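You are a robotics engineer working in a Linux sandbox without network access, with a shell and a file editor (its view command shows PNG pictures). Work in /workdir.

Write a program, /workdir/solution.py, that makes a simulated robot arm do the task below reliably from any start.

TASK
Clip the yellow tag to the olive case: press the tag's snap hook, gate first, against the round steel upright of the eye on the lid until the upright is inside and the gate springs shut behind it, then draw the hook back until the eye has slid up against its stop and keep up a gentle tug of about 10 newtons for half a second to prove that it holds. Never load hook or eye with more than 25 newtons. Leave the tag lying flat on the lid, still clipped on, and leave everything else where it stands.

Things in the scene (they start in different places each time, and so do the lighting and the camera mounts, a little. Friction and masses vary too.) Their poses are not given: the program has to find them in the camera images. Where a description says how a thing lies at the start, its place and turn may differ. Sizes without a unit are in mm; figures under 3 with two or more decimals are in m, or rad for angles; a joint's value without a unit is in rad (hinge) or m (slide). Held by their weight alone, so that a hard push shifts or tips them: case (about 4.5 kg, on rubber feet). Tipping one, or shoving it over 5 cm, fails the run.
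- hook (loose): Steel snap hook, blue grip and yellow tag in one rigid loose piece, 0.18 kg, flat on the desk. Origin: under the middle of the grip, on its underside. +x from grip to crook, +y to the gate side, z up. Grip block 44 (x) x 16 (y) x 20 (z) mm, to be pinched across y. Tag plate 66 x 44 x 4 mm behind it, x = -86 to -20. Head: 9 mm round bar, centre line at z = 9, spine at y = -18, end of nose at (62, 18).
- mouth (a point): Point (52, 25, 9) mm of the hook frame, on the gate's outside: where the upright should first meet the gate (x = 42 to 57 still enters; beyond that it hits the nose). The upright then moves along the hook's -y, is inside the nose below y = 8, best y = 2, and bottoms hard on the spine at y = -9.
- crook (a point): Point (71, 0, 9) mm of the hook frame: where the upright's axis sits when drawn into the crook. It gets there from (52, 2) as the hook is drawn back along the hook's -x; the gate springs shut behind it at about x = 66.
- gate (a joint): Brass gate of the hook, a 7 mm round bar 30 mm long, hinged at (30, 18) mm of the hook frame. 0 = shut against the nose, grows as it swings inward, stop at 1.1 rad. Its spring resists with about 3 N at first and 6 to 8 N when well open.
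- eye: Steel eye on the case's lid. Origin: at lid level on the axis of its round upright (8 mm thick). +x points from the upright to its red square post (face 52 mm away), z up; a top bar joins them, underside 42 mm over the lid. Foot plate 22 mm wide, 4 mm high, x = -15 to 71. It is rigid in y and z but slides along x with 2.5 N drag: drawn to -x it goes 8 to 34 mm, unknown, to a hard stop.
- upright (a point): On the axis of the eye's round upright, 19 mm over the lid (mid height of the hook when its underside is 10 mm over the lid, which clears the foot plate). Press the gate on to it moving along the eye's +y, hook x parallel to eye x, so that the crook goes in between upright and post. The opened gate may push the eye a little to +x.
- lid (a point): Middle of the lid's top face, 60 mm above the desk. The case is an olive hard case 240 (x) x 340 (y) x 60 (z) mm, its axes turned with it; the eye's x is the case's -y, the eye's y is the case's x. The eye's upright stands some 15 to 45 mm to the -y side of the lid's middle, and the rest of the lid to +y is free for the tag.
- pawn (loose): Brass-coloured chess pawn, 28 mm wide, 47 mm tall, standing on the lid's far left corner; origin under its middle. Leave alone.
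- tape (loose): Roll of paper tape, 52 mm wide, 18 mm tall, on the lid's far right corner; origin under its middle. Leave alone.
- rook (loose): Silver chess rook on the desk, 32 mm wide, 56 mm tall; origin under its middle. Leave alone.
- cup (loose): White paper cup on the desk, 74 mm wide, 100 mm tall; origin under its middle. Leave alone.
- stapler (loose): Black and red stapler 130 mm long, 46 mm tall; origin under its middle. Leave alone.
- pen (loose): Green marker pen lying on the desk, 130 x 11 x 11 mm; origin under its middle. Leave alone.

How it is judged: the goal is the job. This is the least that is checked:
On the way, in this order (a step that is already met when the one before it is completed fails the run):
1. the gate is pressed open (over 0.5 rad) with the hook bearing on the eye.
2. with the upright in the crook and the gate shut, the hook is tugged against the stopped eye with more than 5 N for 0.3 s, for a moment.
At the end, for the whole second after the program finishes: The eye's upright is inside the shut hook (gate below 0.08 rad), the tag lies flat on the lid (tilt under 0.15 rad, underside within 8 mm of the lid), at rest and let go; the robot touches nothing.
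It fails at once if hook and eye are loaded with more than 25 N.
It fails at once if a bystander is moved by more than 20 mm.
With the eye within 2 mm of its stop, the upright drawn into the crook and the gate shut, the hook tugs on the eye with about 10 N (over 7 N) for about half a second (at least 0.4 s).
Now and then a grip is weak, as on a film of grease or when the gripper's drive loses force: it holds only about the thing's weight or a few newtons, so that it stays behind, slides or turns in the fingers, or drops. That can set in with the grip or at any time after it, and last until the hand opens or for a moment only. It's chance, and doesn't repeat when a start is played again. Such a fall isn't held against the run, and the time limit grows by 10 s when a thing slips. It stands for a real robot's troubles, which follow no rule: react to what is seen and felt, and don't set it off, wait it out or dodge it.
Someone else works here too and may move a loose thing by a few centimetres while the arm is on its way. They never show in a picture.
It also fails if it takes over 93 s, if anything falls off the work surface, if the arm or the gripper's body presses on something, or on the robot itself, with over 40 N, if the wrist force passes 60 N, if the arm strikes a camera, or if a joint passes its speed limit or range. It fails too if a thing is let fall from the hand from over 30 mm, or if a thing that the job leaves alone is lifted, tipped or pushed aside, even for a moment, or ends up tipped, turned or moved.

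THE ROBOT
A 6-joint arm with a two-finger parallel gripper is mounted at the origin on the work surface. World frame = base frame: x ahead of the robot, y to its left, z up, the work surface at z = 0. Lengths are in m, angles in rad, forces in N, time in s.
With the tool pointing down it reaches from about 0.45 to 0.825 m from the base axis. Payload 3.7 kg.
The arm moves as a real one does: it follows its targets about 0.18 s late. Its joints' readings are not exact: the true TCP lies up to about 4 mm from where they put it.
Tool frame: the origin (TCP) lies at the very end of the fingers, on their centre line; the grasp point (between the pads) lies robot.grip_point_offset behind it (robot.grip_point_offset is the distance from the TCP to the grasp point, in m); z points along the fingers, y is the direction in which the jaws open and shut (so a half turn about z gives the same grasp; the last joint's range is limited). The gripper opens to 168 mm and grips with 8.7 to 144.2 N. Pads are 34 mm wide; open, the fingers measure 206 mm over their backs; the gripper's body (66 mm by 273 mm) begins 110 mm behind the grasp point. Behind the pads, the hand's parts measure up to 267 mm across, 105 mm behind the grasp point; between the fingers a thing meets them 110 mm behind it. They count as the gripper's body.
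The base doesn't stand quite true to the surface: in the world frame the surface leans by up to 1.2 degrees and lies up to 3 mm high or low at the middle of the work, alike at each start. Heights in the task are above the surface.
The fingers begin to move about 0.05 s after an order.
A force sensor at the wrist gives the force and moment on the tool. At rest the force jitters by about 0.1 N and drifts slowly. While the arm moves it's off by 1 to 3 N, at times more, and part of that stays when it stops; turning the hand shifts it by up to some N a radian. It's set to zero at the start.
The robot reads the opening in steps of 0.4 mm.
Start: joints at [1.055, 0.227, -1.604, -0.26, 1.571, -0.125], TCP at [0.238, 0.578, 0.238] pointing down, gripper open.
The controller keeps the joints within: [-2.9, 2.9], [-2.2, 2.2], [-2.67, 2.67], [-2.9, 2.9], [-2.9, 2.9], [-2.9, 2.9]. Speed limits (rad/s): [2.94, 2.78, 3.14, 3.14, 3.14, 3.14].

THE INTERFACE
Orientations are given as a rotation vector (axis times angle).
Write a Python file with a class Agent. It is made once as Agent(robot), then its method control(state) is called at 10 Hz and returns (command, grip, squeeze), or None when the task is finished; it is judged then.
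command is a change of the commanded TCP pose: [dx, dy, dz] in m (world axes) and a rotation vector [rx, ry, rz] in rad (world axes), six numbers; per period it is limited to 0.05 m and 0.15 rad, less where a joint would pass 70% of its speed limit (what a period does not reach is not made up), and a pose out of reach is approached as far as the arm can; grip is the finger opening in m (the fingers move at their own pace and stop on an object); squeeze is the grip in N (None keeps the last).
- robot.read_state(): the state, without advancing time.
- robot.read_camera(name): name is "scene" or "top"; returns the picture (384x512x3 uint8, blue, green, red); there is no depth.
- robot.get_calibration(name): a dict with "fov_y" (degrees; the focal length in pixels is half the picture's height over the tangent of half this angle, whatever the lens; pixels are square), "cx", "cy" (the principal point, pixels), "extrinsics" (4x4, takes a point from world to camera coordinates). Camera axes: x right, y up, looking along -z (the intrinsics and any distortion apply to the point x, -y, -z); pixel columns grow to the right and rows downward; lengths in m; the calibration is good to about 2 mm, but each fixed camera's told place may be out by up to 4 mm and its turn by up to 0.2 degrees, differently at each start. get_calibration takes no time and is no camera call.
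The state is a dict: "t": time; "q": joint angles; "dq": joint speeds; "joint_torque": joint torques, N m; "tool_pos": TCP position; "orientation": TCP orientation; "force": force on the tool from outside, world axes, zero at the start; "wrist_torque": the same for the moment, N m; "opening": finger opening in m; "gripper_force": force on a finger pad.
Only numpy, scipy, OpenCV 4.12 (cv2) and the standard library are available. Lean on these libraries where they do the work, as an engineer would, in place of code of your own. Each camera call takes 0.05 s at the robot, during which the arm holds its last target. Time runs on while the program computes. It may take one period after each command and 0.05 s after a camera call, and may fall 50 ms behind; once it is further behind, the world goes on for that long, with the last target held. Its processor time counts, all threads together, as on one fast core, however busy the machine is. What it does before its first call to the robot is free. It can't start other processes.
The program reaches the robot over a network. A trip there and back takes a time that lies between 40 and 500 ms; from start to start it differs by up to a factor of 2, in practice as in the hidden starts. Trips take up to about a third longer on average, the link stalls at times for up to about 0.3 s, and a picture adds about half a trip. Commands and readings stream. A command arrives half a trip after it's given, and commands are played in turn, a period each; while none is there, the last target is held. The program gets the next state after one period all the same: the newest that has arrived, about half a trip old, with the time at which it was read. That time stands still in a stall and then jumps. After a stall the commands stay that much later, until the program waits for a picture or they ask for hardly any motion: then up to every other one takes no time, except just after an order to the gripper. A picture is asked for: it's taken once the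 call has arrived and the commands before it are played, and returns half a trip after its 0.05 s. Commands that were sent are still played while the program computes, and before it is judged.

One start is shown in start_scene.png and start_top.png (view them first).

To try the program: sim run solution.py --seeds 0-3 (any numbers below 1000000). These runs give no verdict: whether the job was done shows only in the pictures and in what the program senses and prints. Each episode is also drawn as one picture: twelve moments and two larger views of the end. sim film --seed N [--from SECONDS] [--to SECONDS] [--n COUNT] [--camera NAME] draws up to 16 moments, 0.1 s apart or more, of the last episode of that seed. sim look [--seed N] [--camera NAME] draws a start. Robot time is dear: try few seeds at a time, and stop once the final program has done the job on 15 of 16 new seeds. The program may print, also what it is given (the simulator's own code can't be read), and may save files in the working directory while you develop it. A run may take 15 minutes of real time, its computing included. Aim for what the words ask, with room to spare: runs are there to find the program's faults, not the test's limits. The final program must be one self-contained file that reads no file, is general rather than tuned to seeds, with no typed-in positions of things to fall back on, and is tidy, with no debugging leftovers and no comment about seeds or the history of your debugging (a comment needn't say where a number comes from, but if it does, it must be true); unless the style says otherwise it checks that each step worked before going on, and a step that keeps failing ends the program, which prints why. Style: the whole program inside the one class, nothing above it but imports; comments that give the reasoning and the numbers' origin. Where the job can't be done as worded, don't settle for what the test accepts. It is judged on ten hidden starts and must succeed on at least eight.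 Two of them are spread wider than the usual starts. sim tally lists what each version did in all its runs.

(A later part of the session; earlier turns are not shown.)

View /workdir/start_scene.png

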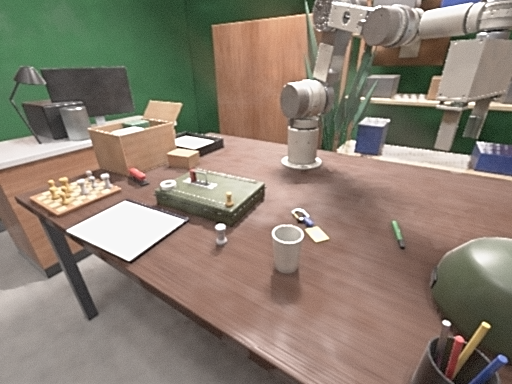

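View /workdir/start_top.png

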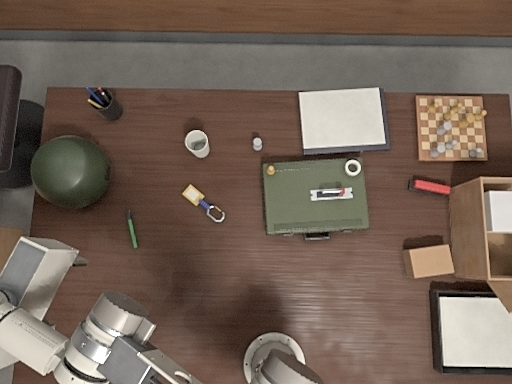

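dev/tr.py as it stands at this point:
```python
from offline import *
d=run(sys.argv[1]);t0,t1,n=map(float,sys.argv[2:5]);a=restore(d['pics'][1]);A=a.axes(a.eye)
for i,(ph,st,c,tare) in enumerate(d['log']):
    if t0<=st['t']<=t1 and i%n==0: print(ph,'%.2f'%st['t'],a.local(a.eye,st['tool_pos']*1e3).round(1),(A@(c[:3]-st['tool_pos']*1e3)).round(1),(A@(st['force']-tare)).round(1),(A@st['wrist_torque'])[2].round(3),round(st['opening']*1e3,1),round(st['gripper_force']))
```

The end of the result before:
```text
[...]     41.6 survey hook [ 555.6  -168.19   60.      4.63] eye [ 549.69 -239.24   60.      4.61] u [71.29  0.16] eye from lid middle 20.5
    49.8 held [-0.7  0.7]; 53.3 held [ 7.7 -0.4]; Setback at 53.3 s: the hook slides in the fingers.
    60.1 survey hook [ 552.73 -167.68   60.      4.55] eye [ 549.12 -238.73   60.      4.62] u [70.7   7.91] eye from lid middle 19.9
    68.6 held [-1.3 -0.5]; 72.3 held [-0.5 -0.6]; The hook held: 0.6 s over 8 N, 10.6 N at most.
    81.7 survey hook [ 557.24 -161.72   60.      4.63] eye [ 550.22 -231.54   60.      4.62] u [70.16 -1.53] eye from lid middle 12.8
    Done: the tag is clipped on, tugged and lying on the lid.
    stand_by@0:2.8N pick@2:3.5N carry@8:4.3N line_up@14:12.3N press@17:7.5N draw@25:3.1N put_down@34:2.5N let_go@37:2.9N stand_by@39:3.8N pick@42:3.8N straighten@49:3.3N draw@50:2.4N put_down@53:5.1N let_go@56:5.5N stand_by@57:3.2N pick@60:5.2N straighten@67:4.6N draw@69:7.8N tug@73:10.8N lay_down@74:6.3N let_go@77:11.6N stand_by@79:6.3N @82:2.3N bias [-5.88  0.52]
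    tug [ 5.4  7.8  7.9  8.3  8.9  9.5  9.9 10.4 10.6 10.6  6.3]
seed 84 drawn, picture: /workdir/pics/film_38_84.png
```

```bash
cd /workdir/dev; python3 tr.py 84 47.5 56 3; echo; python3 tr.py 84 66.5 73.6 4
```

View /workdir/pics/film_38_84.png

```text
pick/move 47.64 [-83.1  -5.6   9.8] [ 0.5  0.  -0.8] [-0.5  0.1  1.9] -0.004 59.8 0
pick/set_fingers 47.93 [-83.   -5.1  10.1] [ 0.3 -0.4 -1. ] [-0.3 -0.1  2.3] -0.006 59.8 0
pick/set_fingers 48.24 [-83.   -5.3   9.7] [ 0.4 -0.2 -0.6] [-0.2 -0.   2. ] -0.007 27.7 0
straighten/rise_to 48.52 [-83.1  -5.3   9.7] [ 0.4 -0.3  1.6] [-0.  -0.5  3.2] -0.01 15.7 24
straighten/move 48.85 [-83.1  -5.3   9.7] [2.6 0.3 8.4] [-0.  -0.3  3.2] -0.014 15.7 24
straighten/move 49.14 [-83.1  -5.7  16.2] [4.8 1.4 1.9] [-0.8  0.3  0.8] 0.002 15.7 24
straighten/zero_force 49.45 [-78.9  -4.1  19. ] [ 0.6 -0.2 -0.8] [ 0.1 -0.3  0.2] -0.008 15.7 24
draw/creep 49.75 [-78.8  -4.2  18.7] [ 0.  -0.2 -0.5] [-0.2 -0.2 -0.3] -0.005 15.7 24
draw/creep 50.38 [-78.8  -4.1  18.7] [-1.2 -0.2 -0.5] [ 0.  -0.   0.1] -0.007 15.7 24
draw/creep 50.67 [-79.4  -4.   18.7] [-1.8 -0.3 -0.5] [ 0.  -0.2 -0. ] -0.011 15.7 24
draw/creep 50.98 [-80.9  -4.1  18.4] [-1.4 -0.2 -0.3] [0.3 0.3 0.3] 0.003 15.7 24
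draw/creep 51.27 [-82.1  -4.2  18.5] [-1.4 -0.1 -0.4] [ 0.  -0.1  0.3] -0.01 15.7 24
draw/creep 51.58 [-83.   -4.2  18.7] [-1.7 -0.1 -0.5] [ 1.2  0.  -0.2] 0.004 15.7 24
draw/creep 51.87 [-84.   -4.2  18.7] [-1.9 -0.1 -0.6] [ 1.9 -0.3 -0.1] 0.007 15.7 24
draw/creep 52.16 [-85.3  -4.2  18.7] [-1.8 -0.1 -0.5] [ 2.2  0.2 -0.3] 0.012 15.7 24
draw/creep 52.47 [-86.7  -4.1  18.7] [-1.6 -0.1 -0.5] [ 1.8  0.  -0.3] -0.012 15.7 24
draw/creep 52.77 [-88.   -4.   18.7] [-1.5 -0.2 -0.5] [ 2.1 -0.1  0. ] -0.025 15.7 24
draw/creep 53.07 [-89.2  -4.   18.7] [-1.5 -0.2 -0.5] [ 2.  -0.1 -0. ] -0.026 15.7 24
put_down/step 53.34 [-90.3  -4.   18.7] [-1.  -0.2 -0.5] [ 2.2 -0.1  0.1] -0.022 15.7 24
put_down/step 53.99 [-91.7  -4.   18.7] [ 0.4 -0.2 -0.5] [ 2.3 -0.4  0.3] -0.021 15.7 24
put_down/creep 54.31 [-91.7  -4.   18.7] [ 0.4 -0.2 -1.7] [ 2.4 -0.5  0.5] -0.01 15.7 24
put_down/creep 54.60 [-91.7  -3.7  18.8] [ 0.4 -0.5 -3. ] [ 1.2 -1.   0.3] -0.041 15.7 24
put_down/creep 54.88 [-92.   -3.8  17.1] [ 0.7 -0.3 -2.6] [ 0.4 -0.1  0.1] 0.007 15.7 24
put_down/creep 55.21 [-92.   -3.9  15.7] [ 0.7 -0.3 -2.4] [-0.3  0.1  0.6] 0.008 15.7 24
put_down/creep 55.50 [-92.   -3.8  14.6] [ 0.7 -0.3 -2.4] [-0.3 -0.5  1.9] -0.025 15.7 24
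put_down/creep 55.79 [-91.8  -3.6  13.8] [ 0.4 -0.6  0. ] [-0.8 -0.1  5. ] -0.005 15.7 24

pick/set_fingers 66.80 [-83.2  -7.7   9.8] [ 0.3 -0.3 -0.7] [ 1.2  5.  -0.5] 0.242 16.1 21
straighten/rise_to 67.19 [-82.9  -7.7   9.9] [ 0.  -0.3  6. ] [0.6 1.7 3.3] 0.065 15.7 24
straighten/move 67.58 [-83.4  -9.6  10.5] [4.6 3.9 7.7] [ 2.2  1.7 -2.3] 0.146 15.7 24
straighten/move 67.99 [-80.7  -6.1  19.2] [ 1.9  0.4 -1. ] [-0.3 -0.1 -0.3] 0.002 15.7 24
straighten/zero_force 68.39 [-79.2  -5.6  18.7] [ 0.4 -0.1 -0.5] [ 0.3  0.4 -0.5] -0.013 15.7 24
draw/creep 69.16 [-79.2  -5.5  18.7] [-0.8 -0.2 -0.6] [ 0.1 -0.5  0. ] -0.006 15.7 24
draw/creep 69.56 [-79.7  -5.3  18.7] [-1.9 -0.3 -0.6] [ 0.2 -0.2 -0.2] -0.014 15.7 24
draw/creep 69.94 [-81.8  -5.6  18.4] [-1.4 -0.1 -0.2] [ 0.3 -0.3 -0.5] -0.022 15.7 24
draw/creep 70.36 [-83.5  -5.5  18.7] [-1.3 -0.2 -0.5] [ 0.  -0.2 -0.2] -0.015 15.7 24
draw/creep 70.74 [-85.   -5.5  18.7] [-1.4 -0.2 -0.5] [ 0.1 -0.   0.1] -0.009 15.7 24
draw/creep 71.16 [-86.3  -5.5  18.8] [-1.7 -0.2 -0.6] [ 2.3  0.2 -0.6] 0.013 15.7 24
draw/creep 71.56 [-88.1  -5.5  18.7] [-1.5 -0.2 -0.6] [ 2.5 -0.  -0.2] 0.013 15.7 24
draw/creep 71.96 [-89.7  -5.5  18.7] [-1.5 -0.2 -0.5] [ 2.5  0.2 -0.3] 0.004 15.7 24
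draw/creep 72.67 [-91.   -5.6  18.9] [-1.3 -0.1 -0.7] [ 7.8  0.2 -0.6] 0.021 15.7 24
tug/step 73.07 [-91.   -5.6  18.9] [-1.6 -0.  -0.7] [ 9.5  0.5 -1.4] 0.041 15.7 24
tug/step 73.45 [-91.1  -5.6  18.9] [ 2.5 -0.  -0.8] [10.6  0.9 -1.7] 0.056 15.7 24
```

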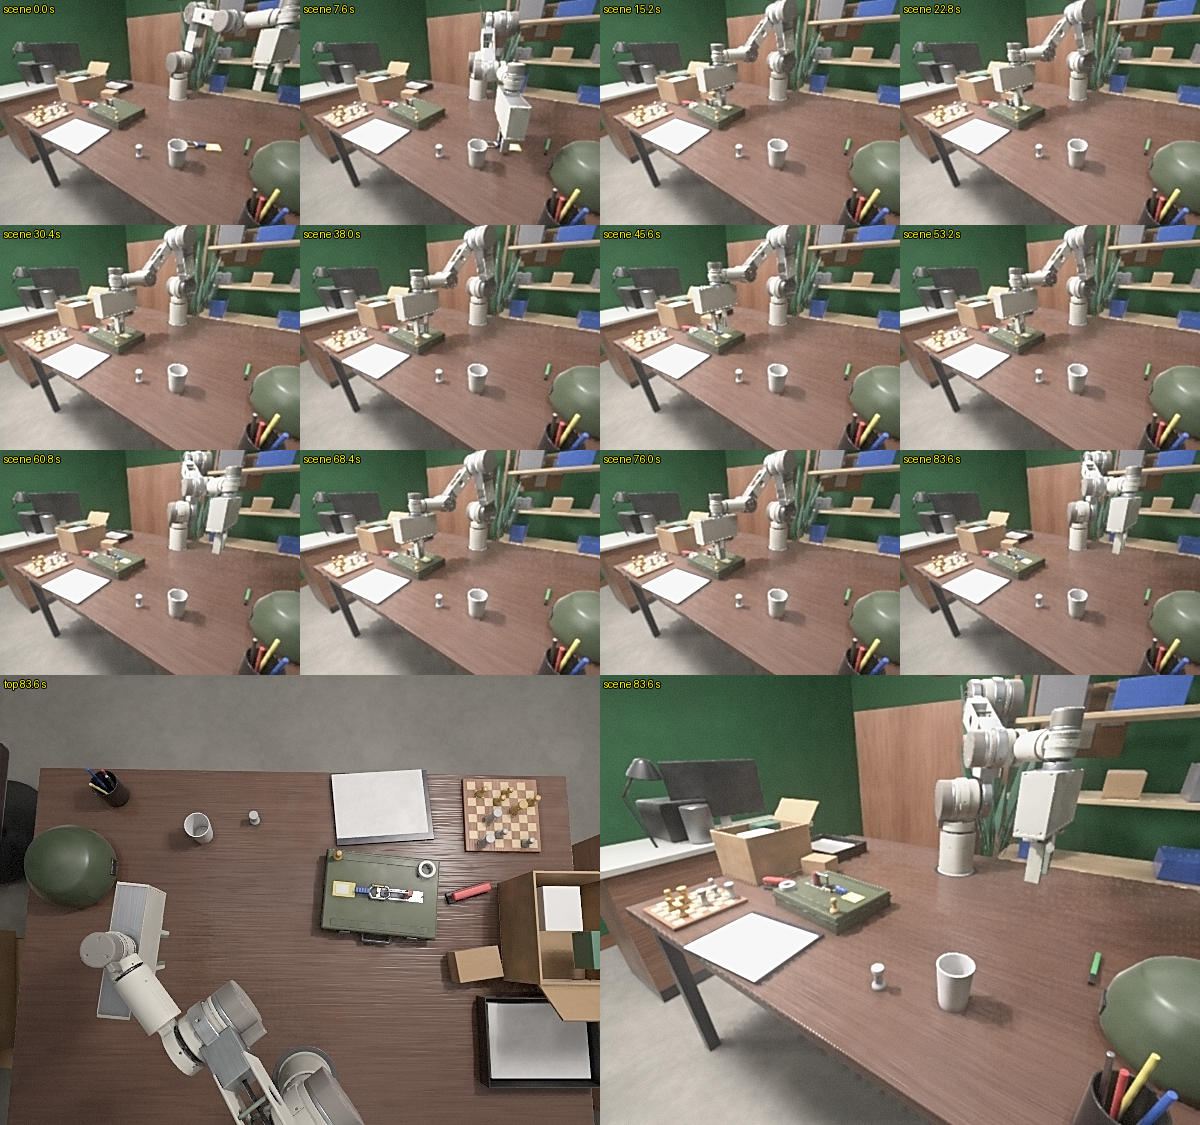

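```bash
cd /workdir; awk 'length>104' solution.py; python3 -m pyflakes solution.py 2>&1 | head; sed -n 72,250p solution.py; sim run solution.py --seeds 5000-5007 | sed 's/(forces smoothed[^)]*)//'
```

```text

    # ----------------------------------------------------------------- the job

    def run(self):
        for attempt in range(self.TRIES):
            try:
                if attempt == 0:
                    # The hook may be moved meanwhile, so it is surveyed again from nearby.
                    yield from self.stand_by(self.survey())
                else:
                    yield from self.stand_by(self.target)
                hook = self.survey()
                if not (self.proven and self.is_clipped(hook)):
                    yield from self.clip(hook)
                print("Done: the tag is clipped on, tugged and lying on the lid.")
                return
            except self.Setback as setback:
                reason = str(setback)
                print(f"Setback at {self.state['t']:.1f} s: {reason}.")
            yield from self.put_down()
            yield from self.let_go()
        print(f"Giving up after {self.TRIES} tries: {reason}.")

    def clip(self, hook):
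        """Does what is left of the job for a hook that lies at the given pose."""
        self.proven = False
        yield from self.pick(hook)
        if self.is_clipped(hook):
            yield from self.straighten(hook)
        else:
            yield from self.carry(hook)
            yield from self.line_up()
            yield from self.press()
        yield from self.draw()
        yield from self.tug()
        yield from self.lay_down()
        yield from self.let_go()
        yield from self.stand_by(self.target)
        if not self.is_clipped(self.survey()):
            raise self.Setback("the hook does not lie around the upright")

    def pick(self, hook):
        if not self.on_lid(hook) and any(self.on_lid(self.shifted(hook, x)) for x in (-65, 65)):
            raise self.Setback("the hook leans on the case, where the fingers would strike the lid")
        before = self.robot.read_camera("scene")
        spot = self.shifted(hook, self.PINCH_X, 0, self.PINCH_Z + self.desk_z(hook)) + self.bias
        # Comes in above cup, pawn and eye, and stops just over the hook for a last look.
        yield from self.move([*spot[:2], 140, spot[3]], settle=False)
        yield from self.move(self.shifted(spot, z=28))
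        if self.displacement(hook, before) > 9:
            raise self.Setback("the hook was moved")
        yield from self.move(spot, speed=40)
        yield from self.set_fingers(0.0)
        if self.pinched() and not self.squeezing():
            # The hook has not left its place, so a weak grip can be renewed on the spot.
            yield from self.set_fingers(self.OPEN / 2)
            yield from self.set_fingers(0.0)
        if not self.pinched():
            if 18 <= self.opening < 30:
                self.bias = self.bias - np.r_[4 * self.axes(hook)[0], 0]    # caught the head's neck
            raise self.Setback(f"the fingers closed to {self.opening:.1f} mm, not on the grip")
        self.holding, self.pinch_x = True, self.PINCH_X
        self.check_squeeze()

    def carry(self, hook):
        """Brings the hook beside the eye, as low as is safe in case it should drop."""
        if self.on_lid(hook):
            height = 65     # over eye and pawn
            head = self.local(self.eye, self.shifted(hook, self.MOUTH_X))
            if -45 < head[0] < 100 and abs(head[1]) < 35:
                # The head may be under the eye's top bar: take it out sideways first.
                yield from self.rise_to(self.target[2] + self.WORK_HEIGHT)
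                away = self.axes(self.eye)[1] * np.copysign(1, head[1])
                if (yield from self.creep(away, 38 - abs(head[1]), 10, 8.0)):
                    raise self.Setback("the hook is caught on the eye")
            yield from self.rise_to(self.target[2] + height, settle=False)
        else:
            # Comes in along the eye's axis, from off the lid, and so well past the pawn.
            height = 32
            entry = self.hand_at(310, self.STANDOFF_Y, height)
            entry[:2] *= max(1, self.INNER_REACH / np.hypot(*entry[:2]))
            yield from self.rise_to(entry[2], settle=False)
            yield from self.move(entry, settle=False)
        yield from self.move(self.hand_at(self.MOUTH_X, self.STANDOFF_Y, height), settle=False)
        yield from self.move(self.hand_at(self.MOUTH_X, self.STANDOFF_Y, 6), speed=40)

    def line_up(self):
        """Finds how the hook sits in the hand: its height by touch, its place by sight."""
        yield from self.zero_force()
        if not (yield from self.creep(self.DOWN, 11, 3, 1.8)):
            raise self.Setback("no lid felt under the hook")
        yield from self.rise_to(self.target[2] + self.WORK_HEIGHT)
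        along, across = self.sight_held_hook()
        # The pads centre the hook sideways, so what shows that way is the camera's error.
        self.pinch_x -= along
        self.bias[:3] -= across * self.axes(self.eye)[1]

    def press(self):
        """Feels for the gate, then goes the known way from there to the inside."""
        across = self.axes(self.eye)[1]
        start = self.hand_at(self.MOUTH_X, self.GATE_Y + 6, 0)
        yield from self.move([*start[:2], self.target[2], start[3]], speed=30)
        yield from self.zero_force()
        if not (yield from self.creep(across, 14, 5, 1.8)):
            raise self.Setback("the gate did not meet the upright")
        # The spring gives 8 N at most; much more means nose, spine or the gate's stop.
        if (yield from self.creep(across, self.GATE_Y - self.INSIDE_Y, 6, 12.0)):
            raise self.Setback("the gate did not give way")

    def straighten(self, hook):
        """Lifts a hook that is clipped on already and lines it up with the eye's slide."""
        x = min(self.local(hook, self.eye)[0], self.CROOK_X - 4)
        yield from self.rise_to(self.target[2] + self.WORK_HEIGHT, settle=False)
        yield from self.move(self.hand_at(x, 0, self.WORK_HEIGHT), speed=25)
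        yield from self.zero_force()

    def draw(self):
        """Draws the upright into the crook, and on until the eye is at its stop."""
        back = -self.axes(self.eye)[0]
        slack = self.local(self.hand_at(self.CROOK_X - 4, 0, 0), self.target)[0]
        if slack > 3 and (yield from self.creep(back, slack, 9, 8.0)):
            raise self.Setback("the hook snagged before the upright was in the crook")
        # A hook that slides in the fingers feels just like the eye's drag, so it is looked at
        # between legs. Five legs cover the eye's 34 mm and what the gate has pushed it forward.
        for _ in range(5):
            if self.sight_held_hook()[0] > 6:
                raise self.Setback("the hook slides in the fingers")
            # 5.5 N is twice the drag; by the time it is felt the tug has begun.
            if (yield from self.creep(back, 13, 4, 5.5, lean=1.3)):
                return
        raise self.Setback("the eye's stop was not felt")

    def tug(self):
        """Regulates the pull to 10 N, eases off, and checks how long the pull lasted."""
        back = -self.axes(self.eye)[0]
        taut, easing, peak = [], 0, 0.0     # taut: the times of an unbroken pull over 8 N
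        for _ in range(30):
            pull = self.load(back)
            peak = max(peak, pull)
            if pull > 0.8 * self.TUG:
                taut.append(self.state["t"])
            elif easing:
                break
            else:
                taut = []
            # An order takes some 0.3 s to tell, so easing off (by 4 mm) is ordered early.
            if easing or (taut and taut[-1] - taut[0] > 0.25):
                easing += 1
                advance = -2.0 if easing <= 2 else 0.0
            else:
                # The arm yields about 1 mm to 5 N, so this is a third of the way per period.
                advance = 0.06 * (self.TUG - pull) * self.fresh
            yield from self.step(np.r_[back * advance, 0])
        if not taut or taut[-1] - taut[0] < 0.45:
            raise self.Setback("the tug did not hold")
        print(f"The hook held: {taut[-1] - taut[0]:.1f} s over 8 N, {peak:.1f} N at most.")
        self.proven = True

    def lay_down(self):
        yield from self.zero_force()
        if not (yield from self.creep(self.DOWN, self.WORK_HEIGHT + 8, 3, 2.0)):
            raise self.Setback("no lid felt under the tag")

    def put_down(self):
        """After a setback, lowers whatever is still between the fingers until it is borne."""
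        if not self.holding:
            return
        self.holding = False
        for _ in range(4):      # time for the arm to stop, and for empty fingers to shut
            yield from self.step()
        floor = self.desk_z(self.target) + self.LID * self.on_lid(self.target, margin=25)
        for clearance, speed in ((self.PINCH_Z + 15, 25), (self.PINCH_Z, 4)):
            way = self.target[2] - floor - clearance
            if self.opening > 2.5 and way > 1 and (yield from self.creep(self.DOWN, way, speed, 5.0)):
                return

    def let_go(self):
        self.holding = False
        yield from self.set_fingers(self.OPEN)
seed 5000: ran (41.89 s, 0.51 s of it while the program computed)
  peaks : {'wrist_N': 10.36, 'joint_speed': 0.26}; upsets: ['hook was moved 32 mm at 1.7 s']
  printed:
    The hook held: 0.5 s over 8 N, 9.9 N at most.
    Done: the tag is clipped on, tugged and lying on the lid.
seed 5001: ran (46.85 s, 0.35 s of it while the program computed)
  peaks : {'wrist_N': 10.62, 'joint_speed': 0.37}
  printed:
    The hook held: 0.6 s over 8 N, 10.0 N at most.
    Done: the tag is clipped on, tugged and lying on the lid.
seed 5002: ran (43.91 s, 0.37 s of it while the program computed)
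  peaks : {'wrist_N': 10.14, 'joint_speed': 0.38}; upsets: ['hook was moved 31 mm at 1.6 s']
  printed:
    The hook held: 0.5 s over 8 N, 9.8 N at most.
    Done: the tag is clipped on, tugged and lying on the lid.
seed 5003: ran (53.94 s, 0.57 s of it while the program computed)
  peaks : {'wrist_N': 11.2, 'joint_speed': 0.32}; upsets: ['hook was moved 25 mm at 3.7 s']
  printed:
    Setback at 6.1 s: the hook was moved.
    The hook held: 0.6 s over 8 N, 10.2 N at most.
    Done: the tag is clipped on, tugged and lying on the lid.
seed 5004: ran (42.34 s, 0.38 s of it while the program computed)
  peaks : {'wrist_N': 11.18, 'joint_speed': 0.44}
  printed:
    The hook held: 0.6 s over 8 N, 10.4 N at most.
    Done: the tag is clipped on, tugged and lying on the lid.
seed 5005: ran (47.43 s, 0.33 s of it while the program computed)
  peaks : {'wrist_N': 10.65, 'joint_speed': 0.33}
  printed:
    The hook held: 0.6 s over 8 N, 10.2 N at most.
    Done: the tag is clipped on, tugged and lying on the lid.
seed 5006: ran (46.78 s, 0.4 s of it while the program computed)
  peaks : {'wrist_N': 11.38, 'joint_speed': 0.26}
  printed:
    The hook held: 0.6 s over 8 N, 9.8 N at most.
    Done: the tag is clipped on, tugged and lying on the lid.
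seed 5007: ran (53.37 s, 0.51 s of it while the program computed)
  peaks : {'wrist_N': 9.88, 'joint_speed': 0.31}
  printed:
    Setback at 8.9 s: the hook slipped in the fingers.
    The hook held: 0.6 s over 8 N, 9.1 N at most.
    Done: the tag is clipped on, tugged and lying on the lid.
seed 5000 drawn, picture: /workdir/pics/film_46_5000.png
seed 5001 drawn, picture: /workdir/pics/film_46_5001.png
seed 5002 drawn, picture: /workdir/pics/film_46_5002.png
seed 5003 drawn, picture: /workdir/pics/film_46_5003.png
seed 5004 drawn, picture: /workdir/pics/film_46_5004.png
seed 5005 drawn, picture: /workdir/pics/film_46_5005.png
seed 5006 drawn, picture: /workdir/pics/film_46_5006.png
seed 5007 drawn, picture: /workdir/pics/film_46_5007.png
8 run
```

```bash
cd /workdir; sim run solution.py --seeds 5008-5015 | sed 's/(forces smoothed[^)]*)//' | grep -v 'drawn\|printed'; sim tally; python3 -c "
import cv2,glob,numpy as np
T=[]
for s in range(5000,5016):
    im=cv2.imread(glob.glob('pics/film_*_%d.png'%s)[0]);a=im[830:990,260:500];b=im[835:945,740:980]
    t=cv2.resize(np.vstack([a,b]),None,fx=1.6,fy=1.6,interpolation=cv2.INTER_CUBIC);cv2.putText(t,str(s),(4,20),0,.6,(255,255,255));T.append(t)
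cv2.imwrite('a.png',np.vstack([np.hstack(T[i*4:i*4+4]) for i in range(4)]))"
```

View /workdir/a.png

```text
seed 5008: ran (42.4 s, 0.48 s of it while the program computed)
  peaks : {'wrist_N': 10.9, 'joint_speed': 0.44}
    The hook held: 0.6 s over 8 N, 10.6 N at most.
    Done: the tag is clipped on, tugged and lying on the lid.
seed 5009: ran (44.76 s, 0.4 s of it while the program computed)
  peaks : {'wrist_N': 13.57, 'joint_speed': 0.36}; upsets: ['hook was moved 29 mm at 1.5 s']
    The hook held: 0.6 s over 8 N, 10.4 N at most.
    Done: the tag is clipped on, tugged and lying on the lid.
seed 5010: ran (49.87 s, 0.4 s of it while the program computed)
  peaks : {'wrist_N': 10.68, 'joint_speed': 0.45}; upsets: ['hook was moved 34 mm at 3.0 s']
    Setback at 5.5 s: the hook was moved.
    The hook held: 0.5 s over 8 N, 10.4 N at most.
    Done: the tag is clipped on, tugged and lying on the lid.
seed 5011: ran (45.29 s, 0.33 s of it while the program computed)
  peaks : {'wrist_N': 10.02, 'joint_speed': 0.34}
    The hook held: 0.5 s over 8 N, 8.9 N at most.
    Done: the tag is clipped on, tugged and lying on the lid.
seed 5012: ran (45.94 s, 0.34 s of it while the program computed)
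  peaks : {'wrist_N': 11.08, 'joint_speed': 0.27}
    The hook held: 0.5 s over 8 N, 9.7 N at most.
    Done: the tag is clipped on, tugged and lying on the lid.
seed 5013: ran (51.62 s, 0.57 s of it while the program computed)
  peaks : {'wrist_N': 10.53, 'joint_speed': 0.36}; upsets: ['hook was moved 25 mm at 3.4 s']
    Setback at 5.8 s: the hook was moved.
    The hook held: 0.7 s over 8 N, 9.7 N at most.
    Done: the tag is clipped on, tugged and lying on the lid.
seed 5014: ran (46.19 s, 0.38 s of it while the program computed)
  peaks : {'wrist_N': 10.33, 'joint_speed': 0.36}
    The hook held: 0.6 s over 8 N, 9.5 N at most.
    Done: the tag is clipped on, tugged and lying on the lid.
seed 5015: ran (51.17 s, 0.54 s of it while the program computed)
  peaks : {'wrist_N': 10.45, 'joint_speed': 0.27}; upsets: ['hook was moved 31 mm at 3.4 s']
    Setback at 5.8 s: the hook was moved.
    The hook held: 0.6 s over 8 N, 9.6 N at most.
    Done: the tag is clipped on, tugged and lying on the lid.
8 run
versions 1-3: 13 runs
version 4, dev/logged.py: 1 runs, on seeds 3; peak wrist force 43 N, highest fall 0 mm, largest shift of a thing to be left alone 0 mm
version 5, dev/logged.py: 5 runs, on seeds 4-6,8,11; peak wrist force 29 N, highest fall 0 mm, largest shift of a thing to be left alone 0 mm
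version 6, dev/logged.py: 5 runs, on seeds 0,2,8,17,35; peak wrist force 0 N, highest fall 0 mm, largest shift of a thing to be left alone 0 mm
version 7, dev/logged.py: 5 runs, on seeds 0,2,8,17,35; peak wrist force 13 N, highest fall 0 mm, largest shift of a thing to be left alone 0 mm
version 8, dev/logged.py: 1 runs, on seeds 146; peak wrist force 11 N, highest fall 0 mm, largest shift of a thing to be left alone 0 mm
version 9, dev/faulty.py: 1 runs, on seeds 166; peak wrist force 11 N, highest fall 1 mm, largest shift of a thing to be left alone 0 mm
version 10, dev/faulty.py: 1 runs, on seeds 98; peak wrist force 12 N, highest fall 4 mm, largest shift of a thing to be left alone 0 mm
version 11, dev/faulty.py: 1 runs, on seeds 133; peak wrist force 14 N, highest fall 1 mm, largest shift of a thing to be left alone 0 mm
version 12, dev/logged.py: 3 runs, on seeds 182,204,218; peak wrist force 13 N, highest fall 0 mm, largest shift of a thing to be left alone 0 mm
version 13, dev/faulty.py: 1 runs, on seeds 196; peak wrist force 12 N, highest fall 4 mm, largest shift of a thing to be left alone 0 mm
version 14, dev/faulty.py: 1 runs, on seeds 84; peak wrist force 11 N, highest fall 2 mm, largest shift of a thing to be left alone 0 mm
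version 15, solution.py as it stands: 16 runs, on seeds 5000-5015; peak wrist force 14 N, highest fall 0 mm, largest shift of a thing to be left alone 0 mm
```

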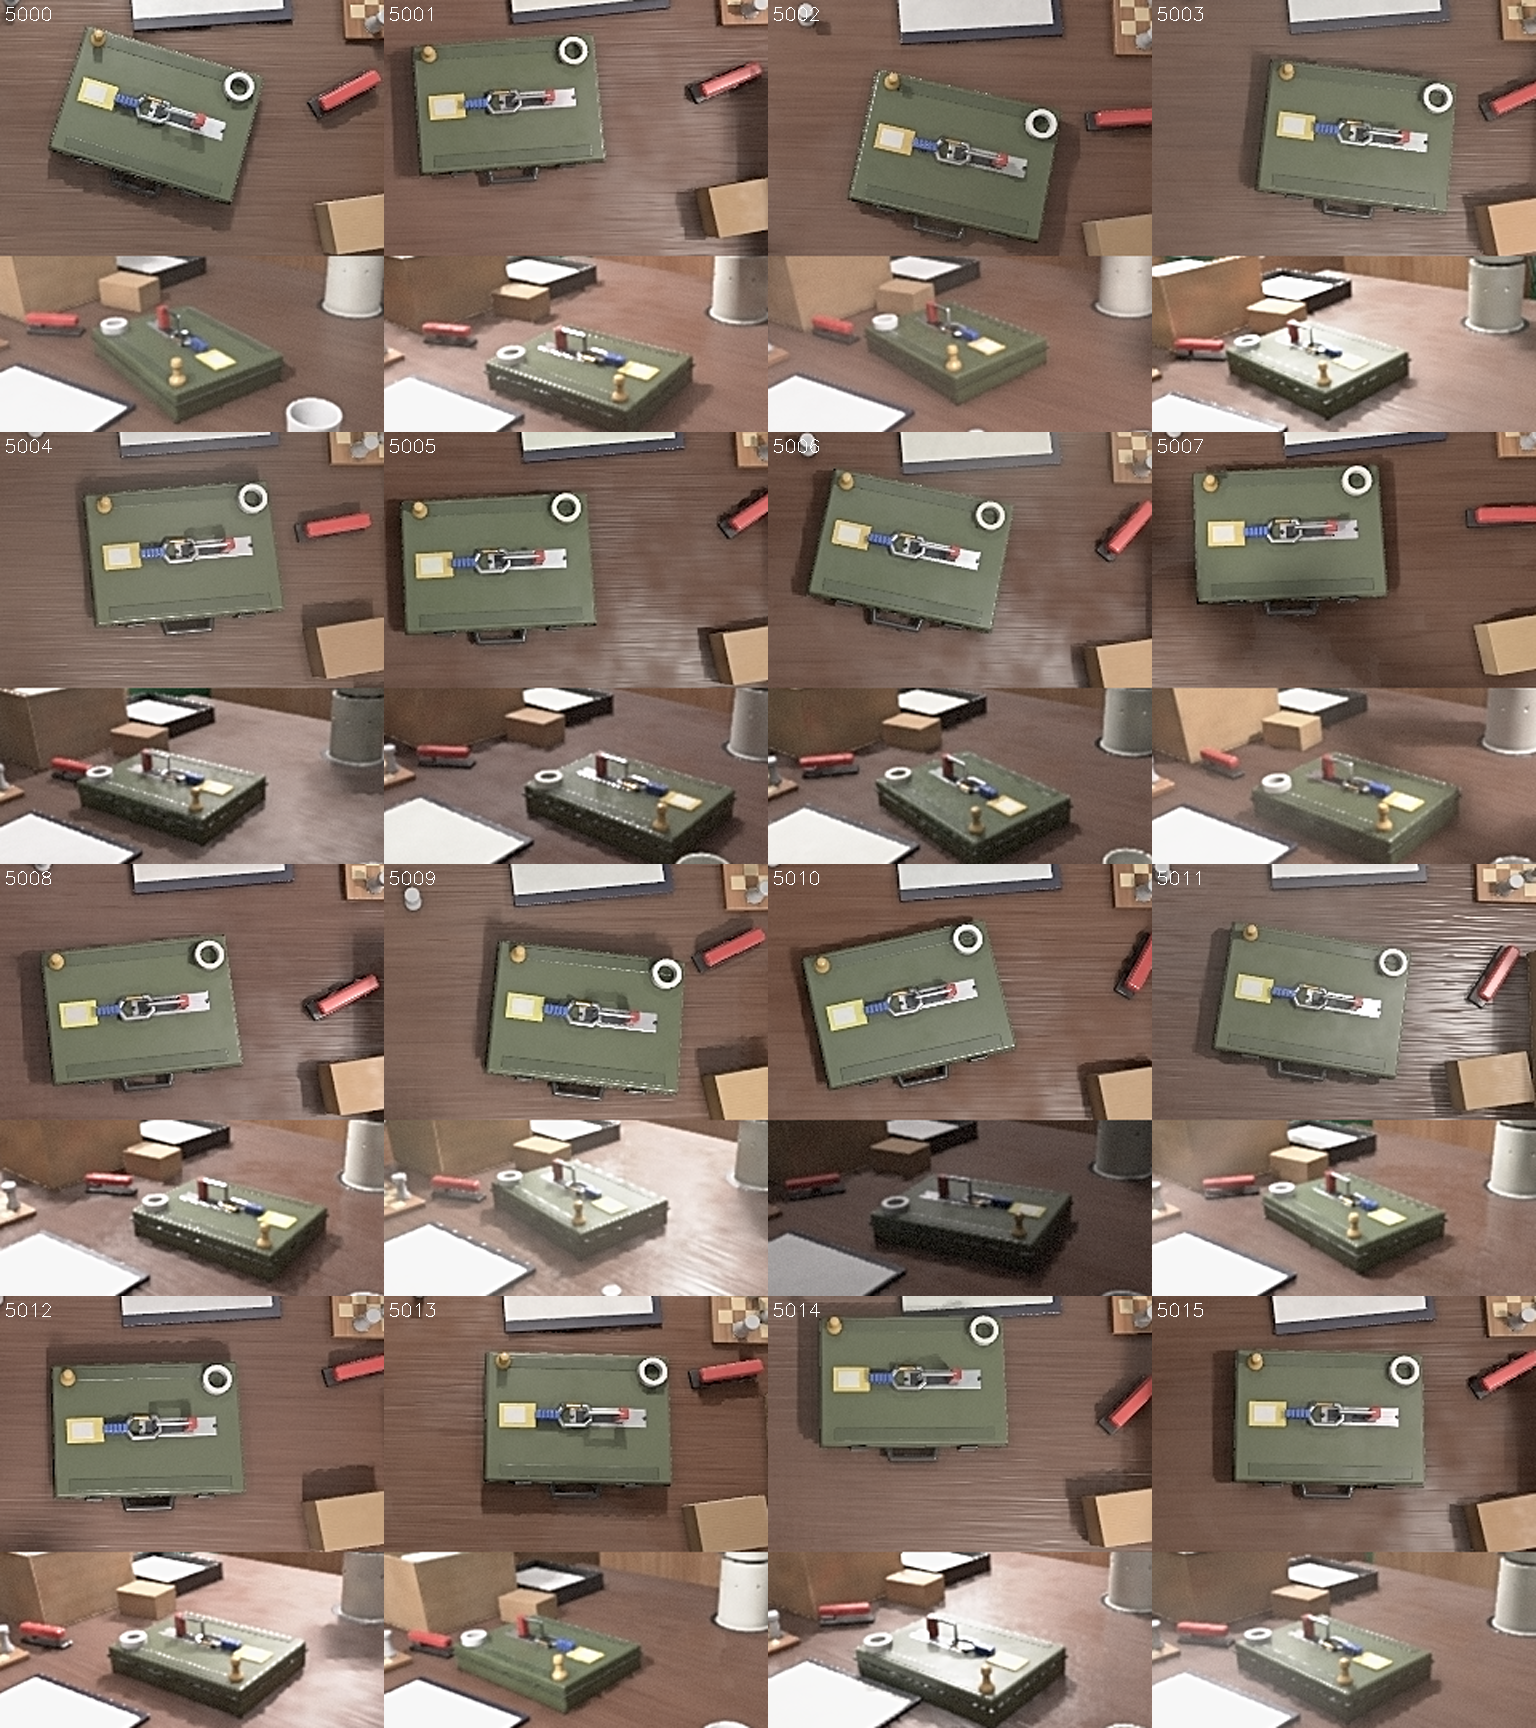

